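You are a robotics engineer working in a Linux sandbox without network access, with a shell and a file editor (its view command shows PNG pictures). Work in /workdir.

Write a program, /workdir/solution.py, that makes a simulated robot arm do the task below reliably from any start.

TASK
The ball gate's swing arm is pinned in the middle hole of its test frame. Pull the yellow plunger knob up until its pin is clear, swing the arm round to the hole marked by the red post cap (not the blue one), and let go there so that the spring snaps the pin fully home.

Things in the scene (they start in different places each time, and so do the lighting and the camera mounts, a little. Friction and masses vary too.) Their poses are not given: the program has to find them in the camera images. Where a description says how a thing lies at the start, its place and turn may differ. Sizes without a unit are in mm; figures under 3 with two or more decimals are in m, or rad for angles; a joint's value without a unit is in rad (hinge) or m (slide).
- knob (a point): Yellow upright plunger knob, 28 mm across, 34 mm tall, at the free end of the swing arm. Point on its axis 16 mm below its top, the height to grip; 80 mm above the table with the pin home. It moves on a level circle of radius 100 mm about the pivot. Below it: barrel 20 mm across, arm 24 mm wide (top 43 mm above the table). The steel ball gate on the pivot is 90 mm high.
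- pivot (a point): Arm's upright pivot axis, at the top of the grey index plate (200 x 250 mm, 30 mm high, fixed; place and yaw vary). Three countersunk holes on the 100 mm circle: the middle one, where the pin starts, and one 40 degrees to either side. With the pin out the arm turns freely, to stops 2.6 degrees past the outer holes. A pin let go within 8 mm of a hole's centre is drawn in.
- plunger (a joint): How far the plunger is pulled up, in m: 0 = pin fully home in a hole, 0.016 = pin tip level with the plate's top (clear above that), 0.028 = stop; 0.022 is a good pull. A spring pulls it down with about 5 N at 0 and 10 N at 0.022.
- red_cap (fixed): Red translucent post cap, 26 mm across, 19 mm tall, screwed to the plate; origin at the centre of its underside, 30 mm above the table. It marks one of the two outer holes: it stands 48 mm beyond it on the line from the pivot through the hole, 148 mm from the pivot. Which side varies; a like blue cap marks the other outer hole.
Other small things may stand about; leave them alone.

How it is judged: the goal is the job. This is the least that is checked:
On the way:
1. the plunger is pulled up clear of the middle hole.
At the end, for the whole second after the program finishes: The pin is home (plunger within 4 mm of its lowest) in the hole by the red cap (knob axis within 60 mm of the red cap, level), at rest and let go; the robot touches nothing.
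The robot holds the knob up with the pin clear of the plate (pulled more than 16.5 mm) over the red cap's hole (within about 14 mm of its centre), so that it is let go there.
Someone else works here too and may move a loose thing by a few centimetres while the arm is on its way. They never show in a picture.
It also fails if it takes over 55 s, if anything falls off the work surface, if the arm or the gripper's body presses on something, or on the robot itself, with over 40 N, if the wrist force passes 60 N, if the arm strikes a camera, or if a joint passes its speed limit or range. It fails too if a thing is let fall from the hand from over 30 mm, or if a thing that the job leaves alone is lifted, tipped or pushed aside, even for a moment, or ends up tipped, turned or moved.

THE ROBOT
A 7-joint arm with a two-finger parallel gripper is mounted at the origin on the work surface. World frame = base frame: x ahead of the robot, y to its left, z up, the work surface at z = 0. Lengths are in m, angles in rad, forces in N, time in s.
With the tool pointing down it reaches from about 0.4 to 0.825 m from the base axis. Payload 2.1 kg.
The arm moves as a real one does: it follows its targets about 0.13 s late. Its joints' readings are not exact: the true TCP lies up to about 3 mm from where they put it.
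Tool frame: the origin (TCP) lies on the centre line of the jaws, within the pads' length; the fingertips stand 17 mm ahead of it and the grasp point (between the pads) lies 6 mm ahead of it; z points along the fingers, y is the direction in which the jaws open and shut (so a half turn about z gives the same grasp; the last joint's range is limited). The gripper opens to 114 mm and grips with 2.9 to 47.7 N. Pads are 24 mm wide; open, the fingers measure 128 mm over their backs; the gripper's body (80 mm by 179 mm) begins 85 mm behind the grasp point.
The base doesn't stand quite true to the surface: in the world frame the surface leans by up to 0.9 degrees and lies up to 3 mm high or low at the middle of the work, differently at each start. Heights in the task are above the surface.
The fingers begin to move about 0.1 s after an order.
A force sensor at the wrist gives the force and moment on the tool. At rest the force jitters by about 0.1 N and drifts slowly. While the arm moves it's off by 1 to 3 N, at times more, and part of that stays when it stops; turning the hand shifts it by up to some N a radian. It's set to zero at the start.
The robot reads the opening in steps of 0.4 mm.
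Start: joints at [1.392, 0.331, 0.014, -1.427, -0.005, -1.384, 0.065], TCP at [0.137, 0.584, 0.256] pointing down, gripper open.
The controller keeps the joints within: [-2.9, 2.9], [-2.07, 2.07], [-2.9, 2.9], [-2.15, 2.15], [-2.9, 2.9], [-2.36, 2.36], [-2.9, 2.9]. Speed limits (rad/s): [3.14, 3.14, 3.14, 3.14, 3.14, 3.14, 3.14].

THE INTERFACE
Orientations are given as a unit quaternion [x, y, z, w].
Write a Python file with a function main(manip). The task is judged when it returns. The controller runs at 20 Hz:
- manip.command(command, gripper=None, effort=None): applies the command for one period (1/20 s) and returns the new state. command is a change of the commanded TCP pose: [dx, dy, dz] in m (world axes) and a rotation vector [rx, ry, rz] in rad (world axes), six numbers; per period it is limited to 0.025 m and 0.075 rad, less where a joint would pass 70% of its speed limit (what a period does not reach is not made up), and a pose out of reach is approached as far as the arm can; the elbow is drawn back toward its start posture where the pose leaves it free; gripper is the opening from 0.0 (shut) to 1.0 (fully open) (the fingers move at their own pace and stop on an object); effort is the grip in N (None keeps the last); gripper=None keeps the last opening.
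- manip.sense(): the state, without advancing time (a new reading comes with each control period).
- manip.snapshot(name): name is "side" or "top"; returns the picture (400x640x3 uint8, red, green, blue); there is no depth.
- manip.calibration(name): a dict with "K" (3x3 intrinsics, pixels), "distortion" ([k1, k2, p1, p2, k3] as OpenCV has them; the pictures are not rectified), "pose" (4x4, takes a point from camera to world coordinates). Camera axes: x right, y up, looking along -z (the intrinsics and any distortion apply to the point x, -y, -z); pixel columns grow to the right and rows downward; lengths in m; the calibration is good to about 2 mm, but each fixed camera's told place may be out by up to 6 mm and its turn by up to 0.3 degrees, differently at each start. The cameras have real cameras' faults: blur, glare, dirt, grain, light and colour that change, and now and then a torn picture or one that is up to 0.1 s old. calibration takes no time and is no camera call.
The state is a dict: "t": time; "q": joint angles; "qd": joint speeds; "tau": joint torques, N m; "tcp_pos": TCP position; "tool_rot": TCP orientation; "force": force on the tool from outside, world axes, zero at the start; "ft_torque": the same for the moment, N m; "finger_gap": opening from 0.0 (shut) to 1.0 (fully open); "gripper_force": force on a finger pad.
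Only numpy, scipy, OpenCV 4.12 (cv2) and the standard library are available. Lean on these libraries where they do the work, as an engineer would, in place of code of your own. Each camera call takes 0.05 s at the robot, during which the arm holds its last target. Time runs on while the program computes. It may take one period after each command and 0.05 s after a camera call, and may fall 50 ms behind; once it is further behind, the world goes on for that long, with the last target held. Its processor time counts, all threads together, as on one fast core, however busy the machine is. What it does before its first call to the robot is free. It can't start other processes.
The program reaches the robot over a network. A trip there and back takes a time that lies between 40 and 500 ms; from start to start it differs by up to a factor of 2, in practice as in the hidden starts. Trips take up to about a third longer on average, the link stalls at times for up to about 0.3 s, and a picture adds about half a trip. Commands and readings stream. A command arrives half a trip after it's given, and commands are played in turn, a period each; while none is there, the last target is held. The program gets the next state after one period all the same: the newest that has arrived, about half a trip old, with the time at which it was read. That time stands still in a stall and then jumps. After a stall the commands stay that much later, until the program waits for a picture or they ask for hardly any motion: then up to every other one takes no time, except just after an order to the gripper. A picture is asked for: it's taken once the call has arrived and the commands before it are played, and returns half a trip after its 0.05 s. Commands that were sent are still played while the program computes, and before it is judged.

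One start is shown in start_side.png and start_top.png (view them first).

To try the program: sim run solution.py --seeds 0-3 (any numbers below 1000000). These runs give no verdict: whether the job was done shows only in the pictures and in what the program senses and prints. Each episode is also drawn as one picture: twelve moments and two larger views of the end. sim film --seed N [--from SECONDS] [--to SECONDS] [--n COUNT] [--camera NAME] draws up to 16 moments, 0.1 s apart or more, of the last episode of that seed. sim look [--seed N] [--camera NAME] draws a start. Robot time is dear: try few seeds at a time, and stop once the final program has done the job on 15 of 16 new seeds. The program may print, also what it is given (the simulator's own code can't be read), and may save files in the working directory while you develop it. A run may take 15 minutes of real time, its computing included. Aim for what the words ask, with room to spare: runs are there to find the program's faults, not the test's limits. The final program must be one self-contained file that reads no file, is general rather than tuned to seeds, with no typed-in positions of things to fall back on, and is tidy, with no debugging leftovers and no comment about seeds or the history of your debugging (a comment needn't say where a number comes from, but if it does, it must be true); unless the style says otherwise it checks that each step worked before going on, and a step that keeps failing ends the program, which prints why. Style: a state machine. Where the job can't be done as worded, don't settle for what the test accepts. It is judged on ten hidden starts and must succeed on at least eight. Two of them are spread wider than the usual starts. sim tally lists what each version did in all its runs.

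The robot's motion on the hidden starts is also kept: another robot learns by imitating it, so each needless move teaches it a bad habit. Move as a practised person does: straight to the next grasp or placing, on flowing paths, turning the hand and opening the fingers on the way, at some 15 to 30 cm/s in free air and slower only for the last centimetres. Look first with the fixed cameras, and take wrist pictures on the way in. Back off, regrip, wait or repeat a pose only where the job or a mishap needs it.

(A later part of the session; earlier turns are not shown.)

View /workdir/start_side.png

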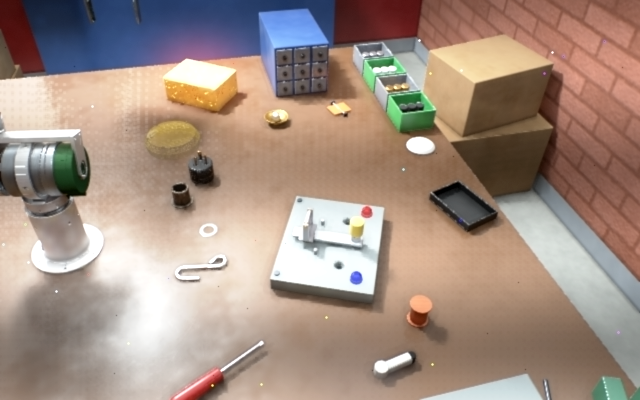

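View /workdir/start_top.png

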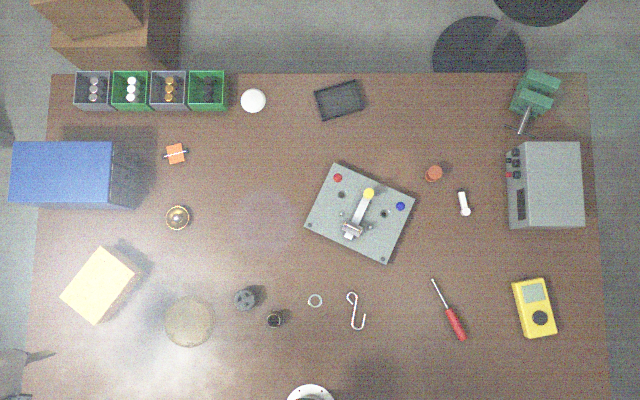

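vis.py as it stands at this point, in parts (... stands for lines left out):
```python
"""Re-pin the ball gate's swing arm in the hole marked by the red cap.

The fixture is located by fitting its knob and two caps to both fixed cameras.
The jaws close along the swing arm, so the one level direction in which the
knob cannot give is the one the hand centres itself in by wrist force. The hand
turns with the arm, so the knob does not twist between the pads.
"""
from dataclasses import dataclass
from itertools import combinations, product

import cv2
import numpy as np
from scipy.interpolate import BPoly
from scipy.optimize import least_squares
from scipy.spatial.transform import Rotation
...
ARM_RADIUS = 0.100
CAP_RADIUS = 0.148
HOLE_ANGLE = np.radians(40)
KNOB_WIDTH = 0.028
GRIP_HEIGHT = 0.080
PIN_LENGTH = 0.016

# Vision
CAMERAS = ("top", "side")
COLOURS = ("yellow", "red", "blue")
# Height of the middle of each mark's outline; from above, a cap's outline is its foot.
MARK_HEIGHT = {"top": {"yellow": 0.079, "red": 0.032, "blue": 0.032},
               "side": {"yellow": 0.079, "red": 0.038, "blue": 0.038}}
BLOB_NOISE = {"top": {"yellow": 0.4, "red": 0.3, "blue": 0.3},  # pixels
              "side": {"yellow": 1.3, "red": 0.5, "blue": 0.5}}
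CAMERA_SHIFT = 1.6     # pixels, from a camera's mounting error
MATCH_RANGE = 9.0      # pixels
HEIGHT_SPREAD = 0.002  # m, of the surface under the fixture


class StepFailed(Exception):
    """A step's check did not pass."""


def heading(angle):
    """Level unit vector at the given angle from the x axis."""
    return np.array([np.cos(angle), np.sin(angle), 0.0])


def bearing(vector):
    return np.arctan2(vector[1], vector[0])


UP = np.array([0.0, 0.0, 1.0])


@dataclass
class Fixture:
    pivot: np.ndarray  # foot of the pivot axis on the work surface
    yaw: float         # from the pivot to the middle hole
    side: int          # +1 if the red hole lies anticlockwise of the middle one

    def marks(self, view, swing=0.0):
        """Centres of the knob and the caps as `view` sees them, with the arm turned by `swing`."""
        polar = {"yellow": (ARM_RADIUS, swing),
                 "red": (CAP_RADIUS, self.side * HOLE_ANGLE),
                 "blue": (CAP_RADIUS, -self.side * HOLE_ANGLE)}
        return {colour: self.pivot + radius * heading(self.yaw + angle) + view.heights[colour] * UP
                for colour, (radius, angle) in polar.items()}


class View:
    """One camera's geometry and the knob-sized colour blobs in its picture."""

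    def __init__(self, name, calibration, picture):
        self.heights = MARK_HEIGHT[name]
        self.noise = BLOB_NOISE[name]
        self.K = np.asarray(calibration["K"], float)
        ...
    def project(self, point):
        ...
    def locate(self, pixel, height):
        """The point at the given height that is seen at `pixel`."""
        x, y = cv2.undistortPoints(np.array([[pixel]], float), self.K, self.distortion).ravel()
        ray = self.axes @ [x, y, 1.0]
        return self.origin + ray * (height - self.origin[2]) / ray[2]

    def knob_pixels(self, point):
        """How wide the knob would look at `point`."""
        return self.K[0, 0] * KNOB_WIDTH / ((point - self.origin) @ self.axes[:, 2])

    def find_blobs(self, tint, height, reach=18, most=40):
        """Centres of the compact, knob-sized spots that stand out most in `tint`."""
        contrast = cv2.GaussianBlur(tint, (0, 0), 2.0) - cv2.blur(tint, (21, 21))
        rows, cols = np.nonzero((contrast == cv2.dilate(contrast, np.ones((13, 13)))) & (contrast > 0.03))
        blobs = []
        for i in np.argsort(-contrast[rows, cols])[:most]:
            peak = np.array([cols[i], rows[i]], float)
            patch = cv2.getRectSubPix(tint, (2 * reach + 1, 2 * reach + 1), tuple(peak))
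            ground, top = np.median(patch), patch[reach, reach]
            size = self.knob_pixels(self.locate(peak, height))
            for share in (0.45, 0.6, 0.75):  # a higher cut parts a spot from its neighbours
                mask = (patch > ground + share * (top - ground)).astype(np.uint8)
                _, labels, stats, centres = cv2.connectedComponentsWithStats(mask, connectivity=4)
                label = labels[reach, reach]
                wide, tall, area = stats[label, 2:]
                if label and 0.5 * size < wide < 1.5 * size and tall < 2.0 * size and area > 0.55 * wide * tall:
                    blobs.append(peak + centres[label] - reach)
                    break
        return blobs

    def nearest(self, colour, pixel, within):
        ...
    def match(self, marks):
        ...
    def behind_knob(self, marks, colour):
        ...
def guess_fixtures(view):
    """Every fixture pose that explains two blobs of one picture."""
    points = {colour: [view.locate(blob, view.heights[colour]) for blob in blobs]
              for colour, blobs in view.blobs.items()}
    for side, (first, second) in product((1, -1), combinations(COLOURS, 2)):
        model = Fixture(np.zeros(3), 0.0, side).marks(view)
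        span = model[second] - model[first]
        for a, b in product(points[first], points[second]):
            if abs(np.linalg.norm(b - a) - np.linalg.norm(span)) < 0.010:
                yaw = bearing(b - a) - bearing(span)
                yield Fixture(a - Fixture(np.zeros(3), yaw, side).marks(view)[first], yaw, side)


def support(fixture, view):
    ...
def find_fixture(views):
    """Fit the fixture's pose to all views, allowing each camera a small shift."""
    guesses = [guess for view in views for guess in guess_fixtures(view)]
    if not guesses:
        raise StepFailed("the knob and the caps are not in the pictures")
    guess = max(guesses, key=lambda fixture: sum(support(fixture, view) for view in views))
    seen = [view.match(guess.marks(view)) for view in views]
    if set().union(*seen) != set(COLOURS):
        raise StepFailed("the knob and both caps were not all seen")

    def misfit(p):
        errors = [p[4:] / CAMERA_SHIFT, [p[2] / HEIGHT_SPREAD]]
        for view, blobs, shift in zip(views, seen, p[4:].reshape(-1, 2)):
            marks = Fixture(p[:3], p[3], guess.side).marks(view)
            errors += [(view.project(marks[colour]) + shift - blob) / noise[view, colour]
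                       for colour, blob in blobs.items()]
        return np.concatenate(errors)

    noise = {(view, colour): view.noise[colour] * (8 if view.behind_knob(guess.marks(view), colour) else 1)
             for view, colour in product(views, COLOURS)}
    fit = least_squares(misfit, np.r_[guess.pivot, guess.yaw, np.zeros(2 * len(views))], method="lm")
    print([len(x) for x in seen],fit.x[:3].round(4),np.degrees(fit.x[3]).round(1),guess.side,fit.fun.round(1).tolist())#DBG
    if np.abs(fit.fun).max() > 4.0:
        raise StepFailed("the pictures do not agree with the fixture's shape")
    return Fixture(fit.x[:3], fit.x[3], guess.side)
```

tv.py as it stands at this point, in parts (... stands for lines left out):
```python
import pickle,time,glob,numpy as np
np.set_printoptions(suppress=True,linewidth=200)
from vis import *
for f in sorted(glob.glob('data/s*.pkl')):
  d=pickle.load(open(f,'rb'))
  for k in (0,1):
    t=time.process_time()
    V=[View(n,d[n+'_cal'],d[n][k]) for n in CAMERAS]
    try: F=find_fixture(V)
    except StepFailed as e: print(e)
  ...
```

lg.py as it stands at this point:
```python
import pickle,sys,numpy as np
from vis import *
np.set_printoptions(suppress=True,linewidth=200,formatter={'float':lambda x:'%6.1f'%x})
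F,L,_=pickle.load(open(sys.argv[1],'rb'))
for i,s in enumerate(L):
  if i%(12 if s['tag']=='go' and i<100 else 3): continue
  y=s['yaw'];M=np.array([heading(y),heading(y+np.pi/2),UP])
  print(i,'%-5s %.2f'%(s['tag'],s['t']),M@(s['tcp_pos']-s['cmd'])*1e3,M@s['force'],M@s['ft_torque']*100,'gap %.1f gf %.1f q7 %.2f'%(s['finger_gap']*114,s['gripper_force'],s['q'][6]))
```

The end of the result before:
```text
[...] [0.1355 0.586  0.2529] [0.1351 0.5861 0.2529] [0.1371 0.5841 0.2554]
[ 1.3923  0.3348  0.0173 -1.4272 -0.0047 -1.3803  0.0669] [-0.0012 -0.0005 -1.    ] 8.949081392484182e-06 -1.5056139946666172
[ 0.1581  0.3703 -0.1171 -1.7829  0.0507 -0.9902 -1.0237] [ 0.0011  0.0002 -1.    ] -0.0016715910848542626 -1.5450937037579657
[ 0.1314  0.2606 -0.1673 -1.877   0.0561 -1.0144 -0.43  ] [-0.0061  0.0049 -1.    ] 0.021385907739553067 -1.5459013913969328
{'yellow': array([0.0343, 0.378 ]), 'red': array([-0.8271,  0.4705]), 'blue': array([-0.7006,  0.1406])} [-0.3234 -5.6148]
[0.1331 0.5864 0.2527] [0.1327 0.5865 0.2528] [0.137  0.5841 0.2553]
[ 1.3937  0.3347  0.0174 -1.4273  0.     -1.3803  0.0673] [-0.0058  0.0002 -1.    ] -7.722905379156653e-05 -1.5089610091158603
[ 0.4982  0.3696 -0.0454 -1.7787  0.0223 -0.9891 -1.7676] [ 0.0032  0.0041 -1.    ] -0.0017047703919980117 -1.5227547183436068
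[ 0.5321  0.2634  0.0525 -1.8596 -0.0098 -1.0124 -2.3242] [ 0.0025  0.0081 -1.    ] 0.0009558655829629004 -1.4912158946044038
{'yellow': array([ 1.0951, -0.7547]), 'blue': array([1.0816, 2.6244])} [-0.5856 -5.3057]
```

```bash
cd /workdir; cat > solution.py <<'E'
"""Re-pin the ball gate's swing arm in the hole marked by the red cap.

The fixture is located by fitting its knob and two caps to both fixed cameras.
The jaws close along the swing arm, and the hand turns with the arm so that the
knob does not twist between the pads.

States: look -> approach -> grip -> pull -> swing -> release -> inspect.
A failed move leads to release and inspect, which finds the knob for a new try.
"""
from collections import Counter
from dataclasses import dataclass
from itertools import combinations, product

import cv2
import numpy as np
from scipy.interpolate import BPoly
from scipy.optimize import least_squares
from scipy.spatial.transform import Rotation

# Fixture (m, rad)
ARM_RADIUS = 0.100
CAP_RADIUS = 0.148
HOLE_ANGLE = np.radians(40)
CATCH_ANGLE = 0.008 / ARM_RADIUS  # a pin let go this near a hole is drawn in
KNOB_WIDTH = 0.028
GRIP_HEIGHT = 0.080
PIN_DEPTH = 0.016

# Robot (m, rad, s)
PERIOD = 0.05
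START_TCP = np.array([0.137, 0.584, 0.256])
FULL_OPENING = 0.114
GRASP_AHEAD = 0.006
INNER_REACH = 0.45
WRIST_RANGE = 2.7

# Motion (m, N, s)
OPENING = 0.064
GRIP_FORCE = 35.0
PULL = 0.023
CLEAR_PULL = 0.0185
LEAST_SPRING_FORCE = 4.0
BUMP_FORCE = 15.0
JAM_FORCE = 35.0
RETREAT = 0.08
TRAVEL_SPEED = 0.27
ACCELERATION = 0.6
PATIENCE = 2.5
TRIES = 3

# Vision
CAMERAS = ("top", "side")
COLOURS = ("yellow", "red", "blue")
# Height of the middle of each mark's outline; from above, a cap's outline is its foot.
MARK_HEIGHT = {"top": {"yellow": 0.079, "red": 0.032, "blue": 0.032},
               "side": {"yellow": 0.079, "red": 0.038, "blue": 0.038}}
BLOB_NOISE = {"top": {"yellow": 0.4, "red": 0.3, "blue": 0.3},  # pixels
              "side": {"yellow": 1.0, "red": 0.5, "blue": 0.5}}
CAMERA_SHIFT = 1.6     # pixels, from a camera's mounting error
MATCH_RANGE = 9.0      # pixels
SEATED_RANGE = 3.0     # pixels
HEIGHT_SPREAD = 0.002  # m, of the surface under the fixture
UNSEEN_COST = 6.0      # added to a fit's cost for each mark that a camera misses
WORST_MISFIT = 7.0     # in units of the noise

UP = np.array([0.0, 0.0, 1.0])


class StepFailed(Exception):
    """A step's check did not pass."""


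def heading(angle):
    """Level unit vector at the given angle from the x axis."""
    return np.array([np.cos(angle), np.sin(angle), 0.0])


def bearing(vector):
    return np.arctan2(vector[1], vector[0])


def wrap(angle):
    return (angle + np.pi) % (2 * np.pi) - np.pi


# ---------------------------------------------------------------- vision

@dataclass
class Fixture:
    pivot: np.ndarray  # foot of the pivot axis on the work surface
    yaw: float         # from the pivot to the middle hole
    side: int          # +1 if the red hole lies anticlockwise of the middle one, else -1

    def direction(self, swing):
        """The arm's bearing when it is turned by `swing` toward the red hole."""
        return self.yaw + self.side * swing

    def point(self, radius, swing, height):
        return self.pivot + radius * heading(self.direction(swing)) + height * UP

    def marks(self, view, swing=0.0):
        """Centres of the knob and the caps as `view` sees them, by colour."""
        return {"yellow": self.point(ARM_RADIUS, swing, view.heights["yellow"]),
                "red": self.point(CAP_RADIUS, HOLE_ANGLE, view.heights["red"]),
                "blue": self.point(CAP_RADIUS, -HOLE_ANGLE, view.heights["blue"])}


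class View:
    """One camera's geometry and the knob-sized colour blobs in its picture."""

    def __init__(self, name, calibration, picture):
        self.heights = MARK_HEIGHT[name]
        self.noise = BLOB_NOISE[name]
        self.K = np.asarray(calibration["K"], float)
        self.distortion = np.asarray(calibration["distortion"], float)
        pose = np.asarray(calibration["pose"], float)
        self.axes = pose[:3, :3] * [1, -1, -1]
        self.origin = pose[:3, 3]
        r, g, b = cv2.split(cv2.GaussianBlur(cv2.medianBlur(picture, 3).astype(np.float32), (0, 0), 0.8))
        light = np.maximum(np.maximum(r, g), b) + 20
        tints = {"yellow": np.minimum(r, g) - b - np.abs(r - g),
                 "red": r - g - np.abs(g - b),
                 "blue": b - np.maximum(r, g)}
        self.blobs = {colour: self.find_blobs(np.maximum(tint, 0) / light, self.heights[colour])
                      for colour, tint in tints.items()}

    def project(self, point):
        local = (point - self.origin) @ self.axes
        return cv2.projectPoints(local[None], np.zeros(3), np.zeros(3), self.K, self.distortion)[0].ravel()

    def locate(self, pixel, height):
        """The point at the given height that is seen at `pixel`."""
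        x, y = cv2.undistortPoints(np.array([[pixel]], float), self.K, self.distortion).ravel()
        ray = self.axes @ [x, y, 1.0]
        return self.origin + ray * (height - self.origin[2]) / ray[2]

    def knob_pixels(self, point):
        """How wide the knob would look at `point`."""
        return self.K[0, 0] * KNOB_WIDTH / ((point - self.origin) @ self.axes[:, 2])

    def find_blobs(self, tint, height, reach=18, most=40):
        """Centres of the compact, knob-sized spots that stand out most in `tint`."""
        contrast = cv2.GaussianBlur(tint, (0, 0), 2.0) - cv2.blur(tint, (21, 21))
        rows, cols = np.nonzero((contrast == cv2.dilate(contrast, np.ones((13, 13)))) & (contrast > 0.03))
        blobs = []
        for i in np.argsort(-contrast[rows, cols])[:most]:
            peak = np.array([cols[i], rows[i]], float)
            patch = cv2.getRectSubPix(tint, (2 * reach + 1, 2 * reach + 1), tuple(peak))
            ground, top = np.median(patch), patch[reach, reach]
            size = self.knob_pixels(self.locate(peak, height))
            for share in (0.3, 0.45, 0.6, 0.75):  # a higher cut parts a spot from its neighbours
                mask = (patch > ground + share * (top - ground)).astype(np.uint8)
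                _, labels, stats, centres = cv2.connectedComponentsWithStats(mask, connectivity=4)
                label = labels[reach, reach]
                wide, tall, area = stats[label, 2:]
                if label and 0.5 * size < wide < 1.4 * size and tall < 2.0 * size and area > 0.6 * wide * tall:
                    blobs.append(peak + centres[label] - reach)
                    break
        return blobs

    def nearest(self, colour, pixel):
        """Distance from `pixel` to the nearest blob of this colour, and that blob."""
        return min(((np.linalg.norm(blob - pixel), blob) for blob in self.blobs[colour]),
                   key=lambda found: found[0], default=(np.inf, None))

    def match(self, fixture):
        """(colour, blob, noise) for each of the fixture's marks that is seen."""
        marks = fixture.marks(self)
        pixels = {colour: self.project(point) for colour, point in marks.items()}
        cover = 1.35 * self.knob_pixels(marks["yellow"])
        seen = []
        for colour, pixel in pixels.items():
            distance, blob = self.nearest(colour, pixel)
            behind_knob = colour != "yellow" and np.linalg.norm(pixel - pixels["yellow"]) < cover
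            if distance < MATCH_RANGE:
                seen.append((colour, blob, self.noise[colour] * (8 if behind_knob else 1)))
        return seen

    def mismatch(self, fixture):
        """Summed distance from the fixture's marks to their blobs, in pixels."""
        return sum(min(self.nearest(colour, self.project(point))[0], 2 * MATCH_RANGE)
                   for colour, point in fixture.marks(self).items())


def guess_fixtures(view, side):
    """Every fixture pose that explains two blobs of one picture."""
    points = {colour: [view.locate(blob, view.heights[colour]) for blob in blobs]
              for colour, blobs in view.blobs.items()}
    model = Fixture(np.zeros(3), 0.0, side).marks(view)
    for first, second in combinations(COLOURS, 2):
        span = model[second] - model[first]
        for a, b in product(points[first], points[second]):
            if abs(np.linalg.norm(b - a) - np.linalg.norm(span)) < 0.010:
                yaw = wrap(bearing(b - a) - bearing(span))
                yield Fixture(a - Fixture(np.zeros(3), yaw, side).marks(view)[first], yaw, side)


def refine_fixture(guess, views):
    """Fit pivot, yaw and a small pixel shift per camera; return the cost, the fit and the colours seen."""
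    seen = [view.match(guess) for view in views]

    def misfit(p):
        errors = [p[4:] / CAMERA_SHIFT, [p[2] / HEIGHT_SPREAD]]
        for view, matches, shift in zip(views, seen, p[4:].reshape(-1, 2)):
            marks = Fixture(p[:3], p[3], guess.side).marks(view)
            errors += [(view.project(marks[colour]) + shift - blob) / noise for colour, blob, noise in matches]
        return np.concatenate(errors)

    fit = least_squares(misfit, np.r_[guess.pivot, guess.yaw, np.zeros(2 * len(views))],
                        loss="huber", f_scale=2.0, x_scale="jac", ftol=1e-3, max_nfev=25)
    colours = [colour for matches in seen for colour, _, _ in matches]
    return fit.cost + UNSEEN_COST * (len(views) * len(COLOURS) - len(colours)), fit, set(colours)


def find_fixture(views):
    """The fixture that best explains the views, and each view's pixel shift."""
    results = []
    for side in (1, -1):
        guesses = [guess for view in views for guess in guess_fixtures(view, side)]
        if not guesses:
            raise StepFailed("the knob and the caps are not in the pictures")
        guess = min(guesses, key=lambda fixture: sum(view.mismatch(fixture) for view in views))
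        results.append((*refine_fixture(guess, views), side))
    _, fit, colours, side = min(results, key=lambda result: result[0])
    if colours != set(COLOURS):
        raise StepFailed("the knob and both caps were not all seen")
    if np.abs(fit.fun).max() > WORST_MISFIT:
        raise StepFailed("the pictures do not agree with the fixture's shape")
    return Fixture(fit.x[:3], fit.x[3], side), fit.x[4:].reshape(-1, 2)


def find_knob(fixture, view, shift):
    """(swing, lift) of the free knob: seated in a hole, or with its pin standing on the plate."""
    def distance(pose):
        swing, lift = pose
        return view.nearest("yellow", view.project(fixture.marks(view, swing)["yellow"] + lift * UP) + shift)[0]

    between = np.linspace(CATCH_ANGLE, HOLE_ANGLE - CATCH_ANGLE, 28)
    seated = [(swing, 0.0) for swing in (HOLE_ANGLE, 0.0, -HOLE_ANGLE)]
    standing = [(swing, PIN_DEPTH) for swing in np.r_[between, -between]]
    for poses in (seated, standing):
        pose = min(poses, key=distance)
        if distance(pose) < SEATED_RANGE:
            return pose
    raise StepFailed("the knob is not seen on its circle")


# ---------------------------------------------------------------- motion

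def pointing_down(jaw):
    """Tool orientation with the fingers down and the jaws opening along the bearing `jaw`."""
    return Rotation.from_matrix(np.column_stack([heading(jaw + np.pi / 2), heading(jaw), -UP]))


def ease(share):
    return (1 - np.cos(np.pi * share)) / 2


def eased_steps(duration):
    """Progress from rest to rest, one value a period, ending at 1."""
    return ease(np.linspace(0, 1, round(duration / PERIOD) + 1)[1:])


def approach_path(start, goal):
    """One point a period along a curve that stays within reach and comes down on the goal from above."""
    drop = (start[2] - goal[2]) * UP
    middle = (start + goal + drop) / 2
    inner = min(INNER_REACH, np.hypot(*start[:2]), np.hypot(*goal[:2])) - 0.005
    for bow in np.arange(0.0, 0.5, 0.02):
        controls = [start, middle + bow * heading(bearing(middle)), goal + 0.8 * drop, goal + 0.4 * drop, goal]
        points = BPoly(np.array(controls)[:, None], [0, 1])(np.linspace(0, 1, 1000))
        if np.hypot(points[:, 0], points[:, 1]).min() > inner:
            break
    pieces = np.linalg.norm(np.diff(points, axis=0), axis=1)
    gone = np.cumsum(pieces) - pieces / 2
    left = pieces.sum() - gone
    speed = np.minimum(TRAVEL_SPEED, np.sqrt(2 * ACCELERATION * np.minimum(gone, 0.4 * left)))  # brakes gently
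    times = np.r_[0.0, np.cumsum(pieces / speed)]
    ticks = np.arange(PERIOD, times[-1] + PERIOD, PERIOD)
    return np.column_stack([np.interp(ticks, times, axis) for axis in points.T])


class Hand:
    """Keeps track of the commanded pose and the newest reading."""

    def __init__(self, manip):
        self.manip = manip
        self.state = manip.sense()
        # The controller's target begins at the start pose; the first reading lies a few mm off it.
        self.target = START_TCP if np.linalg.norm(self.position - START_TCP) < 0.012 else self.position
        self.jaw = bearing(Rotation.from_quat(self.state["tool_rot"]).apply([0, 1, 0]))
        self.force_zero = np.zeros(3)

    @property
    def position(self):
        return np.array(self.state["tcp_pos"])

    @property
    def force(self):
        return self.state["force"] - self.force_zero

    @property
    def gap(self):
        return self.state["finger_gap"] * FULL_OPENING

    def tare(self):
        self.force_zero = np.array(self.state["force"])

    def step(self, target, jaw, opening=None):
        """Command a pose, and an opening in m, for one period."""
        change = np.r_[target - self.target, (jaw - self.jaw) * UP]
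        if opening is None:
            self.state = self.manip.command(change)
        else:
            self.state = self.manip.command(change, gripper=opening / FULL_OPENING, effort=GRIP_FORCE)
        self.target, self.jaw = target, jaw

    def hold(self, opening=None):
        self.step(self.target, self.jaw, opening)


def wait_for(done, step, complaint):
    """Repeat a one-period `step` until `done()`."""
    for _ in range(round(PATIENCE / PERIOD)):
        if done():
            return
        step()
    raise StepFailed(complaint)


# ---------------------------------------------------------------- state machine

class Job:
    """Each state is a method that returns the next state, or None when the job is done."""

    def __init__(self, manip):
        self.manip = manip
        self.hand = Hand(manip)
        self.seen = None        # the fixture as the cameras place it
        self.felt = None        # the fixture as the gripping hand places it
        self.side_shift = None  # pixel error of the side camera
        self.angle = 0.0        # of the swing arm, toward the red hole
        self.lift = 0.0         # of the plunger
        self.radius = ARM_RADIUS

    def run(self):
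        recovery = {self.look: self.look, self.inspect: self.inspect}
        visits = Counter()
        state, trouble = self.look, None
        while state is not None:
            visits[state] += 1
            if visits[state] > TRIES:
                print(f"Giving up after {TRIES} tries at {state.__name__}: {trouble or 'the pin is not home'}.")
                return
            try:
                state = state()
            except StepFailed as failure:
                trouble = f"{state.__name__} failed, {failure}"
                print(trouble)
                state = recovery.get(state, self.release)
        print("Done: the pin is home in the hole by the red cap.")

    def look(self):
        self.seen, shifts = find_fixture([self.view(name) for name in CAMERAS])
        self.side_shift = shifts[CAMERAS.index("side")]
        return self.approach

    def approach(self):
        hand = self.hand
        goal = self.seen.point(ARM_RADIUS, self.angle, GRIP_HEIGHT + GRASP_AHEAD + self.lift)
        path = approach_path(hand.target, goal)
        jaws = hand.jaw + self.jaw_turn(goal) * ease(np.minimum(np.linspace(0, 1.3, len(path)), 1))
        for i, (point, jaw) in enumerate(zip(path, jaws)):
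            hand.step(point, jaw, OPENING if i == 0 else None)
            self.check_free()
        wait_for(lambda: np.linalg.norm(hand.position - goal) < 0.008, hand.hold, "the hand did not reach the knob")
        self.check_free()
        return self.grip

    def grip(self):
        hand = self.hand
        hand.hold(opening=0.0)
        wait_for(lambda: hand.gap < OPENING - 0.003, hand.hold, "the fingers do not move")
        if hand.gap > KNOB_WIDTH + 0.016:
            hand.tare()
        wait_for(lambda: hand.state["gripper_force"] > 0.8 * GRIP_FORCE and self.holding(),
                 hand.hold, "the knob is not between the pads")
        self.felt = Fixture(np.zeros(3), self.seen.yaw, self.seen.side)
        self.felt.pivot = hand.position - self.felt.point(ARM_RADIUS, self.angle, self.lift)
        self.radius = ARM_RADIUS
        return self.pull

    def pull(self):
        for self.lift in self.lift + (PULL - self.lift) * eased_steps(0.5):
            self.guide()
        wait_for(self.pin_clear, self.guide, "the plunger did not come up")
        return self.swing

    def swing(self):
        def over_hole():
            turned = bearing(self.hand.position - self.felt.pivot)
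            return abs(wrap(turned - self.felt.direction(HOLE_ANGLE))) < 0.4 * CATCH_ANGLE and self.pin_clear()

        for self.angle in self.angle + (HOLE_ANGLE - self.angle) * eased_steps(1.1):
            self.guide()
        wait_for(over_hole, self.guide, "the knob is not held up over the red cap's hole")
        return self.release

    def release(self):
        hand = self.hand
        hand.hold(opening=OPENING)
        wait_for(lambda: hand.gap > KNOB_WIDTH + 0.006, hand.hold, "the fingers did not open")
        start = hand.target
        for share in eased_steps(0.6):
            hand.step(start + share * RETREAT * UP, hand.jaw)
        return self.inspect

    def inspect(self):
        self.angle, self.lift = find_knob(self.seen, self.view("side"), self.side_shift)
        if self.angle == HOLE_ANGLE:
            return None
        print(f"The arm stands {np.degrees(HOLE_ANGLE - self.angle):.0f} degrees short of the red cap's hole.")
        return self.approach

    def view(self, name):
        return View(name, self.manip.calibration(name), self.manip.snapshot(name))

    def jaw_turn(self, goal):
        """The least turn that lines the jaws up with the arm and leaves the last joint room for the swing."""
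        hand = self.hand
        wrist = hand.state["q"][6] + wrap(bearing(goal) - bearing(hand.target))
        to_come = self.seen.side * (HOLE_ANGLE - self.angle)
        turns = [wrap(self.seen.direction(self.angle) - hand.jaw) + k * np.pi for k in (-1, 0, 1)]
        return min(turns, key=lambda turn: (max(abs(wrist - turn), abs(wrist - turn - to_come), WRIST_RANGE),
                                            abs(turn)))

    def guide(self):
        """Hold the knob at the present angle and lift for one period, yielding to the arm's true radius."""
        hand = self.hand
        self.radius += 0.3 * (np.hypot(*(hand.position - self.felt.pivot)[:2]) - self.radius)
        turn = wrap(2 * (self.felt.direction(self.angle) - hand.jaw)) / 2
        hand.step(self.felt.point(self.radius, self.angle, self.lift), hand.jaw + turn)
        if not self.holding():
            raise StepFailed("the knob slipped out of the pads")
        if np.linalg.norm(hand.force) > JAM_FORCE:
            raise StepFailed("the mechanism is jammed")

    def check_free(self):
        if np.linalg.norm(self.hand.force) > BUMP_FORCE:
            raise StepFailed("the hand ran into something")

    def holding(self):
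        return abs(self.hand.gap - KNOB_WIDTH) < 0.003

    def pin_clear(self):
        """The hand has risen far enough and still bears the spring."""
        return self.hand.position[2] - self.felt.pivot[2] > CLEAR_PULL and self.hand.force[2] < -LEAST_SPRING_FORCE


def main(manip):
    cv2.setNumThreads(1)
    Job(manip).run()
E
python3 - <<'E'
s=open('solution.py').read()
a=s.index('def pointing_down');b=s.index('def ease(')
s=s[:a]+s[b:]
s=s.replace("pivot: np.ndarray  # foot of the pivot axis on the work surface","pivot: np.ndarray  # the point on the pivot axis from which heights count")
s=s.replace("# the fixture as the cameras place it","# the fixture as the cameras place it; heights from the surface").replace("# the fixture as the gripping hand places it","# the fixture as the grip places it; heights are the plunger's lift")
open('solution.py','w').write(s)
E
cat > tv.py <<'E'
import pickle,time,glob,numpy as np
np.set_printoptions(suppress=True,linewidth=200)
import solution as S
from solution import *
cv2.setNumThreads(1)
o=S.refine_fixture
def r(g,v):
    x=o(g,v); print('  ',g.side,round(x[0],1),x[1].nfev,x[1].x[:4].round(4),x[1].fun.round(1).tolist()); return x
S.refine_fixture=r
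for f in sorted(glob.glob('data/s*.pkl')):
    d=pickle.load(open(f,'rb'))
    t=time.process_time()
    V=[View(n,d[n+'_cal'],d[n][0]) for n in CAMERAS]
    F,sh=find_fixture(V)
    print(f,time.process_time()-t,find_knob(F,V[1],sh[1]),[np.abs(cv2.blur(d[n][0].astype(float)-d[n][1],(3,3))).mean((1,2)).max().round(1) for n in CAMERAS])
E
python3 tv.py
cat > dbg_tail.py <<'E'

import pickle
_main=main
def main(manip):
    L=[];P=[];J=[]
    class W:
        def sense(s): return manip.sense()
        def calibration(s,n): return manip.calibration(n)
        def snapshot(s,n):
            im=manip.snapshot(n);P.append((n,manip.calibration(n),im));return im
        def command(s,c,**k):
            st=manip.command(c,**k);L.append(dict(st,c=c));return st
    def hook(name):
        f=getattr(Job,name)
        def g(self):
            J[:]=[self]
            r=f(self);h=self.hand
            y=self.seen.direction(self.angle);M=np.array([heading(y),heading(y+np.pi/2),UP])
            if name=='look': print(self.seen.pivot.round(3),round(np.degrees(self.seen.yaw)),self.seen.side)
            if name=='grip': print('grip t%.1f'%h.state['t'],(M@(h.position-h.target)*1e3).round(1),(M@h.force).round(1))
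            if name=='swing': print('swing t%.1f r%.1f lift%.1f q7 %.2f'%(h.state['t'],self.radius*1e3,(h.position-self.felt.pivot)[2]*1e3,h.state['q'][6]),(M@h.force).round(1))
            return r
        g.__name__=name;setattr(Job,name,g)
    for n in('look','grip','swing'):hook(n)
    _main(W());j=J[0]
    if j.seen is not None:
        v=View(*P[-1]);p=v.project(j.seen.marks(v,HOLE_ANGLE)['yellow'])+j.side_shift
        b=v.nearest('yellow',p)[1]
        print('knob px',None if b is None else (b-p).round(1))
    pickle.dump((L,P),open('data/r%d.pkl'%int(P[0][1]['pose'][0,3]*1e6),'wb'))
E
```

```text
   1 66.3 12 [ 0.6486 -0.0624  0.0002  2.6121] [-0.4, -0.6, 0.0, 0.7, 0.1, 11.0, -19.6, -1.7, 0.1, 0.3, 1.5, -0.0, -0.2, 0.1, 0.1]
   -1 3.3 8 [ 0.4537  0.0501  0.0005 -0.5282] [-0.6, -0.6, -0.4, 0.4, 0.3, -0.9, 0.7, -0.5, -1.0, 1.3, 0.6, -0.2, -0.5, -0.1, -0.3, 0.4, 0.5]
data/s0.pkl 0.13052160699999993 (0.0, 0.0) [np.float64(0.5), np.float64(8.5)]
   1 7.4 11 [ 0.4228  0.1539 -0.0003  0.6417] [-1.1, 0.4, 0.3, 0.8, -0.2, 0.8, 1.0, -0.3, -0.5, -0.1, -0.4, -0.4, 1.6, 1.0, 1.0, -0.9, -2.3]
   -1 25.3 9 [ 0.6032  0.2887 -0.0005 -2.4999] [-1.2, 0.2, 0.4, 0.9, -0.3, 0.1, -0.1, 0.2, 0.0, 6.3, -2.8, 0.4, 1.9, -1.5, -1.2]
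data/s1.pkl 0.11742146399999998 (0.0, 0.0) [np.float64(0.5), np.float64(10.6)]
   1 2.6 5 [ 0.577   0.039   0.0004 -0.2392] [0.0, 0.4, 0.1, -0.2, 0.2, -0.4, 1.6, 0.6, -0.6, -0.3, -0.7, -0.3, -0.4, 0.1, 0.8, 0.1, 0.2]
   -1 55.2 8 [ 0.7958 -0.0134  0.0002  2.9041] [0.1, 0.3, 0.5, -0.1, 0.1, 4.9, -20.8, -0.3, 1.0, -1.2, 0.5, 0.1, 0.7, -0.2, -0.1]
data/s2.pkl 0.11819330400000005 (0.0, 0.0) [np.float64(5.6), np.float64(5.8)]
   1 1.2 3 [ 0.4338 -0.0487  0.0002 -0.2371] [-0.3, 0.1, 0.1, 0.0, 0.1, 0.1, 0.2, 0.1, 0.1, -0.1, -0.2, 0.6, 1.1, -0.2, 0.1, -0.3, -0.6]
   -1 12.2 3 [ 0.6544 -0.1019 -0.      2.9036] [-0.3, 0.1, 0.2, 0.2, -0.0, 0.2, 0.0, -0.1, -0.1, -0.2, 0.2, -0.0, -0.1]
data/s3.pkl 0.09681737899999998 (0.0, 0.0) [np.float64(2.9), np.float64(1.4)]
   1 12.2 9 [ 0.7109 -0.0494 -0.0003  2.5796] [-0.4, 0.1, 0.1, 0.4, -0.2, 0.1, -0.0, -0.0, -0.0, -0.1, -0.1, 0.1, -0.1]
   -1 1.5 6 [ 0.5196  0.0719 -0.0004 -0.5614] [-0.3, 0.1, -0.0, 0.5, -0.2, -0.1, 0.9, 0.1, -0.4, -0.0, -0.3, 0.2, 0.9, -0.3, 0.1, 0.2, -0.7]
data/s4.pkl 0.11974552999999988 (0.0, 0.0) [np.float64(4.1), np.float64(3.5)]
   1 2.5 3 [ 0.4147  0.1699  0.0004 -0.247 ] [-0.0, -0.2, -0.4, -0.1, 0.2, -1.0, 1.4, 0.9, -0.3, -0.1, -0.6, 0.2, -0.4, -0.0, 0.6, 0.0, 0.2]
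   -1 12.5 3 [0.634  0.1149 0.0004 2.8941] [0.0, -0.3, -0.2, -0.0, 0.2, 0.5, 0.1, -0.5, -0.1, -0.0, 0.6, 0.1, -0.1]
data/s5.pkl 0.09324849099999999 (0.0, 0.0) [np.float64(0.2), np.float64(3.6)]
   1 3.4 5 [0.5546 0.0177 0.001  0.4157] [0.5, 0.2, 0.1, -0.8, 0.5, 1.0, 0.7, -0.1, -0.7, -0.8, 0.1, -0.1, 1.5, 0.0, 0.4, 0.0, -0.9]
   -1 25.3 7 [ 0.7611  0.1086  0.0008 -2.7252] [0.4, 0.0, 0.1, -0.7, 0.4, 0.4, -0.4, -0.4, 0.3, 8.1, -2.7, -0.5, 1.3, -0.5, -0.0]
data/s6.pkl 0.13978157000000024 (0.0, 0.0) [np.float64(8.2), np.float64(16.9)]
   1 13.3 9 [0.7353 0.1326 0.0009 2.9852] [0.3, -0.4, -0.4, -0.4, 0.4, -0.7, -0.1, 0.7, 0.2, 0.1, 0.0, 0.2, 0.9]
   -1 2.0 9 [ 0.5109  0.1672  0.0009 -0.1554] [0.3, -0.5, -0.4, -0.4, 0.4, -0.9, -0.4, -0.4, -0.0, 1.0, 0.4, 0.3, -0.2, -0.0, 0.1, 0.2, 0.9]
data/s7.pkl 0.11915862399999977 (0.0, 0.0) [np.float64(1.7), np.float64(4.9)]
```

```bash
cd /workdir; sed -i 's/key=lambda result: result\[0\])/key=lambda result: (-len(result[2]), result[0]))/' solution.py; cat solution.py dbg_tail.py > dbg.py; sim run dbg.py --seeds 2-5
```

```text
seed 2: ran (11.18 s, 0.11 s of it while the program computed)
  peaks (forces smoothed over 0.04 s; joint_speed as a share of its limit): {'wrist_N': 10.24, 'joint_speed': 0.26}
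  printed:
    [0.577 0.039 0.   ] -14 1
    grip t5.6 [-5.3 -0.6 -2.4] [-7.5 -0.1  5. ]
    swing t8.0 r98.9 lift23.7 q7 -1.78 [ 0.2  0.1 -8.8]
    Done: the pin is home in the hole by the red cap.
    knob px [ 0. -1.]
seed 3: ran (11.37 s, 0.06 s of it while the program computed)
  peaks (forces smoothed over 0.04 s; joint_speed as a share of its limit): {'wrist_N': 11.56, 'joint_speed': 0.23}
  printed:
    [ 0.434 -0.049  0.   ] -14 1
    grip t5.7 [-1.6  0.1 -0.9] [-1.  -0.2 -0.1]
    swing t8.1 r103.0 lift24.2 q7 -1.95 [  4.   -2.6 -10.1]
    Done: the pin is home in the hole by the red cap.
    knob px [-0.1 -0.8]
seed 4: ran (11.96 s, 0.06 s of it while the program computed)
  peaks (forces smoothed over 0.04 s; joint_speed as a share of its limit): {'wrist_N': 12.16, 'joint_speed': 0.26}
  printed:
    [ 0.52   0.072 -0.   ] -32 -1
    grip t5.9 [ 1.4  0.1 -0.6] [ 2.  -0.6 -2.3]
    swing t8.6 r98.6 lift20.2 q7 -0.37 [  1.5   2.6 -10. ]
    Done: the pin is home in the hole by the red cap.
    knob px [ 0.2 -2.7]
seed 5: ran (11.67 s, 0.07 s of it while the program computed)
  peaks (forces smoothed over 0.04 s; joint_speed as a share of its limit): {'wrist_N': 11.87, 'joint_speed': 0.24}
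  printed:
    [0.415 0.17  0.   ] -14 1
    grip t5.5 [-0.2  0.1 -0.7] [ 0.6 -0.1 -0.7]
    swing t8.1 r100.2 lift23.4 q7 -1.52 [  3.   -1.9 -10. ]
    Done: the pin is home in the hole by the red cap.
    knob px [ 0.2 -1.7]
seed 2 drawn, picture: /workdir/pics/film_14_2.png
seed 3 drawn, picture: /workdir/pics/film_14_3.png
seed 4 drawn, picture: /workdir/pics/film_14_4.png
seed 5 drawn, picture: /workdir/pics/film_14_5.png
4 run
```

```bash
cd /workdir; cat > ends.py <<'E'
import pickle,glob,os,sys
from solution import *
fs=sorted(glob.glob('data/r*.pkl'),key=os.path.getmtime)[-int(sys.argv[1]):];T=[]
for f in fs:
  L,P=pickle.load(open(f,'rb')); V=[View(*p) for p in P]; k=max(i for i,p in enumerate(P) if p[0]=='top'); F,sh=find_fixture(V[k:k+2])
  for i,a in ((k+1,0),(-1,HOLE_ANGLE)):
    v=V[i];p=v.project(F.marks(v,a)['yellow'])+sh[1];c=p.astype(int)-[30,25]
    im=cv2.resize(P[i][2][c[1]:c[1]+60,c[0]:c[0]+60],None,fx=4,fy=4,interpolation=cv2.INTER_CUBIC)
    im=(255*(im/im.max())**.8).astype(np.uint8)
    P2=lambda b:tuple(np.round((b-c)*4+1.5).astype(int).tolist())
    for b in v.blobs['yellow']: cv2.drawMarker(im,P2(b),(0,0,255),cv2.MARKER_CROSS,10)
    cv2.circle(im,P2(p),3,(0,200,0));cv2.putText(im,'%d'%round(np.degrees(F.yaw)),(2,15),0,.5,(255,0,255));T.append(im)
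    b=v.nearest('yellow',p)[1];print(f,round(np.degrees(F.yaw)),(b-p).round(1),end=' ')
  print()
while len(T)%8:T.append(T[0]*0)
cv2.imwrite('m0.png',np.vstack([np.hstack(T[i:i+8]) for i in range(0,len(T),8)])[...,::-1])
E
python3 ends.py 4
cat > lg.py <<'E'
import pickle,sys,glob,numpy as np
from solution import *
np.set_printoptions(suppress=True,linewidth=200,formatter={'float':lambda x:'%6.1f'%x})
for f in glob.glob('data/r*.pkl'):
  L,P=pickle.load(open(f,'rb'))
  if round(np.degrees(find_fixture([View(*p) for p in P[:2]])[0].yaw))!=int(sys.argv[1]): continue
  c=START_TCP+np.cumsum([s['c'][:3] for s in L],0)
  for i,s in enumerate(L):
    if i%(6 if i<60 else 2)==0: print(i,'%.2f'%s['t'],c[i]*1e3,s['tcp_pos']*1e3,s['force'],'gap %.1f gf %.1f'%(s['finger_gap']*114,s['gripper_force']))
E
python3 lg.py -32
```

View /workdir/m0.png

```text
data/r396236.pkl -14 [-0.6 -1.1] data/r396236.pkl -14 [-0.1 -0.8] 
data/r382538.pkl -14 [0.3 0.4] data/r382538.pkl -14 [ 0. -1.] 
data/r415434.pkl -32 [-0.2 -0.9] data/r415434.pkl -32 [ 0.2 -2.7] 
data/r392092.pkl -14 [-0.2  0.4] data/r392092.pkl -14 [ 0.2 -1.7] 
0 0.97 [ 138.0  582.8  256.0] [ 134.2  586.1  255.4] [   0.4    0.4   -0.3] gap 114.2 gf 0.0
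6 1.27 [ 163.3  552.1  255.8] [ 134.2  586.1  255.6] [   0.4    0.3   -0.2] gap 114.2 gf 0.0
12 1.57 [ 213.7  491.2  254.6] [ 150.6  566.8  256.7] [   0.1   -0.6    0.1] gap 80.3 gf 0.0
18 1.88 [ 265.3  428.7  252.0] [ 192.2  517.7  255.9] [   1.6    0.5   -0.7] gap 63.9 gf 0.0
24 2.14 [ 316.8  366.4  247.9] [ 232.6  470.0  253.9] [  -0.6    3.0    0.5] gap 63.9 gf 0.0
30 2.47 [ 368.3  304.1  242.0] [ 288.7  402.3  250.6] [   0.6   -1.0    0.8] gap 63.9 gf 0.0
36 2.77 [ 419.6  242.0  233.7] [ 341.7  338.3  245.6] [  -1.3   -0.1    1.2] gap 63.9 gf 0.0
42 3.07 [ 470.7  180.2  222.1] [ 391.0  277.1  240.3] [   0.1   -0.1   -1.3] gap 63.9 gf 0.0
48 3.30 [ 521.1  119.2  205.1] [ 427.4  226.8  231.1] [   1.4    0.3    1.0] gap 63.9 gf 0.0
54 3.66 [ 568.1   62.3  178.2] [ 488.0  154.2  215.7] [  -0.8    1.2   -2.2] gap 63.9 gf 0.0
60 3.92 [ 597.1   27.3  140.0] [ 532.5   99.3  198.4] [  -0.3    0.2   -0.9] gap 63.9 gf 0.0
62 3.97 [ 601.2   22.3  126.3] [ 539.3   90.8  194.9] [  -0.3   -1.5   -1.4] gap 63.9 gf 0.0
64 3.97 [ 603.2   19.9  113.8] [ 539.3   90.8  194.9] [  -0.3   -1.5   -1.4] gap 63.9 gf 0.0
66 4.19 [ 603.9   19.0  103.4] [ 573.6   50.2  172.2] [   0.3   -1.7   -0.4] gap 63.9 gf 0.0
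68 4.36 [ 604.2   18.7   95.4] [ 586.1   33.2  156.0] [  -0.1    0.2   -0.7] gap 63.9 gf 0.0
70 4.46 [ 604.2   18.7   89.7] [ 590.7   31.9  148.5] [  -0.1   -0.1   -0.3] gap 63.9 gf 0.0
72 4.56 [ 604.2   18.7   86.5] [ 598.1   26.9  136.0] [  -0.2    2.1   -1.5] gap 63.9 gf 0.0
74 4.67 [ 604.2   18.7   85.6] [ 604.9   20.1  121.5] [   1.7   -0.3    0.2] gap 63.9 gf 0.0
76 4.73 [ 604.2   18.7   85.6] [ 604.5   19.5  114.1] [   1.3   -0.6    0.1] gap 63.9 gf 0.0
78 4.87 [ 604.2   18.7   85.6] [ 604.3   19.0  100.2] [   1.1    1.8    1.4] gap 63.9 gf 0.0
80 4.92 [ 604.2   18.7   85.6] [ 604.3   19.0   95.7] [  -0.1    0.8    0.3] gap 63.9 gf 0.0
82 5.07 [ 604.2   18.7   85.6] [ 604.1   19.1   88.3] [  -0.2    1.3   -0.6] gap 63.9 gf 0.0
84 5.16 [ 604.2   18.7   85.6] [ 604.0   19.1   86.1] [   0.0    0.8   -0.3] gap 63.9 gf 0.0
86 5.27 [ 604.2   18.7   85.6] [ 603.9   19.0   84.7] [   0.4    0.2    0.3] gap 63.9 gf 0.0
88 5.37 [ 604.2   18.7   85.6] [ 603.6   19.0   83.6] [  -0.4    0.7    0.0] gap 63.9 gf 0.0
90 5.47 [ 604.2   18.7   85.6] [ 603.5   19.0   83.1] [  -0.0    0.6    0.0] gap 63.9 gf 0.0
92 5.57 [ 604.2   18.7   85.6] [ 603.6   18.9   83.6] [   0.2    0.8    0.2] gap 63.9 gf 0.0
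94 5.67 [ 604.2   18.7   85.6] [ 603.7   18.9   84.3] [   0.1    0.3    0.2] gap 53.7 gf 0.0
96 5.77 [ 604.2   18.7   85.6] [ 603.8   18.9   84.6] [   0.0    0.5    0.1] gap 41.5 gf 0.0
98 5.86 [ 604.2   18.7   85.6] [ 605.3   18.4   84.9] [   1.9   -1.8   -0.9] gap 29.3 gf 0.1
100 5.96 [ 605.4   18.1   85.6] [ 605.4   18.1   85.0] [   1.8   -0.4   -1.4] gap 27.4 gf 35.0
102 6.07 [ 605.4   18.1   89.8] [ 605.5   18.1   85.0] [   2.9   -0.6   -2.6] gap 27.4 gf 35.0
104 6.16 [ 605.4   18.1   96.5] [ 605.5   18.2   85.0] [   3.7   -0.8   -3.4] gap 27.4 gf 35.0
106 6.27 [ 605.4   18.1  103.3] [ 605.5   18.2   85.1] [   4.6   -1.1   -3.9] gap 27.4 gf 35.0
108 6.37 [ 605.4   18.1  107.5] [ 605.4   18.2   85.1] [   5.0   -1.3   -4.2] gap 27.4 gf 35.0
110 6.44 [ 605.4   18.1  108.0] [ 605.5   18.2   85.0] [   4.8   -1.1   -3.3] gap 27.4 gf 35.0
112 6.56 [ 605.4   18.1  108.0] [ 605.3   18.1   85.6] [   6.6   -0.6   -5.2] gap 27.4 gf 35.0
114 6.60 [ 605.4   18.1  108.0] [ 605.2   18.0   86.8] [   6.9   -0.7   -5.8] gap 27.4 gf 35.0
116 6.69 [ 605.4   18.1  108.0] [ 605.2   18.0   91.7] [   7.3   -1.3   -7.0] gap 27.4 gf 35.0
118 6.87 [ 605.4   18.1  108.0] [ 605.3   17.9  101.4] [   7.8   -1.0   -8.9] gap 27.4 gf 35.0
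120 6.93 [ 605.4   18.1  108.0] [ 605.3   17.9  103.2] [   8.7   -0.5   -8.4] gap 27.4 gf 35.0
122 7.07 [ 605.2   17.8  108.0] [ 605.2   17.8  104.1] [   7.8   -1.4   -9.1] gap 27.4 gf 35.0
124 7.17 [ 603.7   15.5  108.0] [ 605.3   17.9  104.3] [   7.6   -1.2   -9.2] gap 27.4 gf 35.0
126 7.24 [ 600.6   11.1  108.0] [ 605.3   17.9  104.5] [   7.4   -1.2   -9.3] gap 27.4 gf 35.0
128 7.33 [ 595.8    5.3  108.0] [ 605.3   17.9  104.6] [   7.3   -1.1   -9.2] gap 27.4 gf 35.0
130 7.44 [ 589.6   -1.3  108.0] [ 605.4   18.0  104.9] [   6.4   -1.1   -9.6] gap 27.4 gf 35.0
132 7.53 [ 582.1   -7.7  108.0] [ 605.5   18.0  105.0] [   6.1   -1.0   -9.5] gap 27.4 gf 35.0
134 7.67 [ 574.1  -13.3  108.0] [ 604.7   16.9  105.2] [   6.6   -0.5   -9.4] gap 27.4 gf 35.0
136 7.74 [ 566.2  -17.8  108.0] [ 603.3   15.0  105.3] [   6.9   -1.6   -9.0] gap 27.4 gf 35.0
138 7.87 [ 559.4  -20.8  108.0] [ 598.6    8.9  105.2] [   7.6   -0.5   -8.1] gap 27.4 gf 35.0
140 7.97 [ 554.3  -22.7  108.0] [ 592.3    2.1  105.1] [   4.8    0.4  -10.5] gap 27.4 gf 35.0
142 8.07 [ 551.6  -23.4  108.0] [ 585.9   -3.6  105.1] [   4.6   -1.8  -10.1] gap 27.4 gf 35.0
144 8.18 [ 551.2  -23.3  108.0] [ 577.4  -10.0  105.1] [   4.4   -2.0   -9.2] gap 27.4 gf 35.0
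146 8.27 [ 551.2  -23.1  108.0] [ 570.0  -14.4  105.1] [   4.7    0.4   -8.5] gap 27.4 gf 35.0
148 8.35 [ 551.1  -22.9  108.0] [ 563.7  -17.5  105.1] [   4.1    1.6   -9.1] gap 27.4 gf 35.0
150 8.46 [ 551.0  -22.7  108.0] [ 556.8  -20.3  105.2] [   2.8    1.2   -9.0] gap 27.4 gf 35.0
152 8.57 [ 551.0  -22.6  108.0] [ 552.1  -21.9  105.2] [   3.1    0.0  -10.0] gap 27.4 gf 35.0
154 8.67 [ 551.0  -22.6  108.0] [ 550.7  -22.3  105.7] [   4.8    0.3   -9.3] gap 27.4 gf 35.0
156 8.75 [ 551.0  -22.6  108.0] [ 550.3  -22.5  106.3] [   4.2    0.8   -9.8] gap 27.4 gf 35.0
158 8.86 [ 551.0  -22.6  108.0] [ 550.3  -22.4  106.8] [   4.0    0.1   -9.7] gap 27.4 gf 35.0
160 8.95 [ 551.0  -22.6  108.0] [ 550.3  -22.4  107.1] [   4.2    0.2   -9.4] gap 27.4 gf 35.0
162 9.04 [ 551.0  -22.6  108.0] [ 550.3  -22.4  107.2] [   3.7    0.0   -9.5] gap 27.4 gf 35.0
164 9.17 [ 551.0  -22.6  108.0] [ 547.3  -22.0  108.4] [  -0.6    1.0    1.8] gap 31.2 gf 0.0
166 9.27 [ 551.0  -22.6  109.4] [ 550.1  -21.7  109.5] [   0.9    0.5    0.2] gap 43.4 gf 0.0
168 9.36 [ 551.0  -22.6  119.7] [ 551.4  -21.7  109.4] [   0.2    1.0    0.4] gap 55.6 gf 0.0
170 9.47 [ 551.0  -22.6  137.7] [ 551.0  -21.9  108.6] [   0.4    1.1    0.5] gap 63.2 gf 0.0
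172 9.57 [ 551.0  -22.6  158.4] [ 550.8  -22.1  108.2] [   0.1    0.8    0.5] gap 63.9 gf 0.0
174 9.68 [ 551.0  -22.6  176.3] [ 550.7  -22.2  107.9] [   0.4    0.9    0.3] gap 63.9 gf 0.0
176 9.75 [ 551.0  -22.6  186.7] [ 550.8  -22.3  108.0] [   0.3    0.9    0.2] gap 63.9 gf 0.0
```

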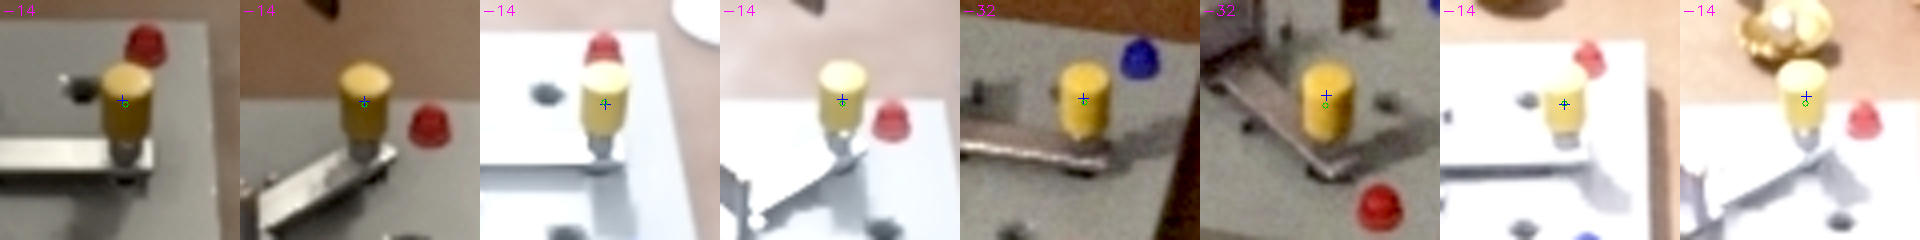

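```bash
cd /workdir; cat > zoom.py <<'E'
import pickle,glob,os,sys
from solution import *
fs=sorted(glob.glob('data/r*.pkl'),key=os.path.getmtime)[-4:];T=[]
for f in fs:
  L,P=pickle.load(open(f,'rb')); V=[View(*p) for p in P]; F,sh=find_fixture(V[:2])
  for i,a in ((1,0),(-1,HOLE_ANGLE)):
    v=V[i];p=v.project(F.marks(v,a)['yellow'])+sh[1];c=p.astype(int)-[24,18]
    im=cv2.resize(P[i][2][c[1]:c[1]+48,c[0]:c[0]+48],None,fx=10,fy=10,interpolation=cv2.INTER_CUBIC)
    im=(255*(im/im.max())**.8).astype(np.uint8)
    for z,r in((.096,.014),(.062,.014),(.043,.01)):
      for t in np.arange(0,6.28,.25): cv2.circle(im,tuple(np.round((v.project(F.point(.1,a,z)+r*heading(t))+sh[1]-c)*10+4.5).astype(int).tolist()),1,(0,0,255),-1)
    T.append(im)
    m=F.marks(v,a);print({k:(v.nearest(k,v.project(m[k]))[1]-v.project(m[k])-sh[1]).round(1) for k in m})
cv2.imwrite('m0.png',np.vstack([np.hstack(T[i:i+4]) for i in range(0,len(T),4)])[...,::-1])
E
python3 zoom.py; sim film --seed 4 --from 8.8 --to 11.8 --n 12 --camera side
```

View /workdir/m0.png

```text
{'yellow': array([-0.6, -1.1]), 'red': array([ 0.9, -0.5]), 'blue': array([0.2, 0.3])}
{'yellow': array([-0.1, -0.8]), 'red': array([ 0.6, -0.1]), 'blue': array([0.2, 0.4])}
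{'yellow': array([0.3, 0.4]), 'red': array([-0.4, -3. ]), 'blue': array([-0.1, -0.1])}
{'yellow': array([ 0., -1.]), 'red': array([-0.5, -1.7]), 'blue': array([0.2, 0.1])}
{'yellow': array([-0.2, -0.9]), 'red': array([ 0.1, -0. ]), 'blue': array([-0.1,  0.3])}
{'yellow': array([ 0.2, -2.7]), 'red': array([0. , 0.1]), 'blue': array([-0.1,  0.3])}
{'yellow': array([-0.2,  0.4]), 'red': array([ 0.1, -2.4]), 'blue': array([-0. , -0.1])}
{'yellow': array([ 0.2, -1.7]), 'red': array([-0.3, -1.8]), 'blue': array([0.2, 0. ])}
picture: /workdir/pics/part_0_4.png
```

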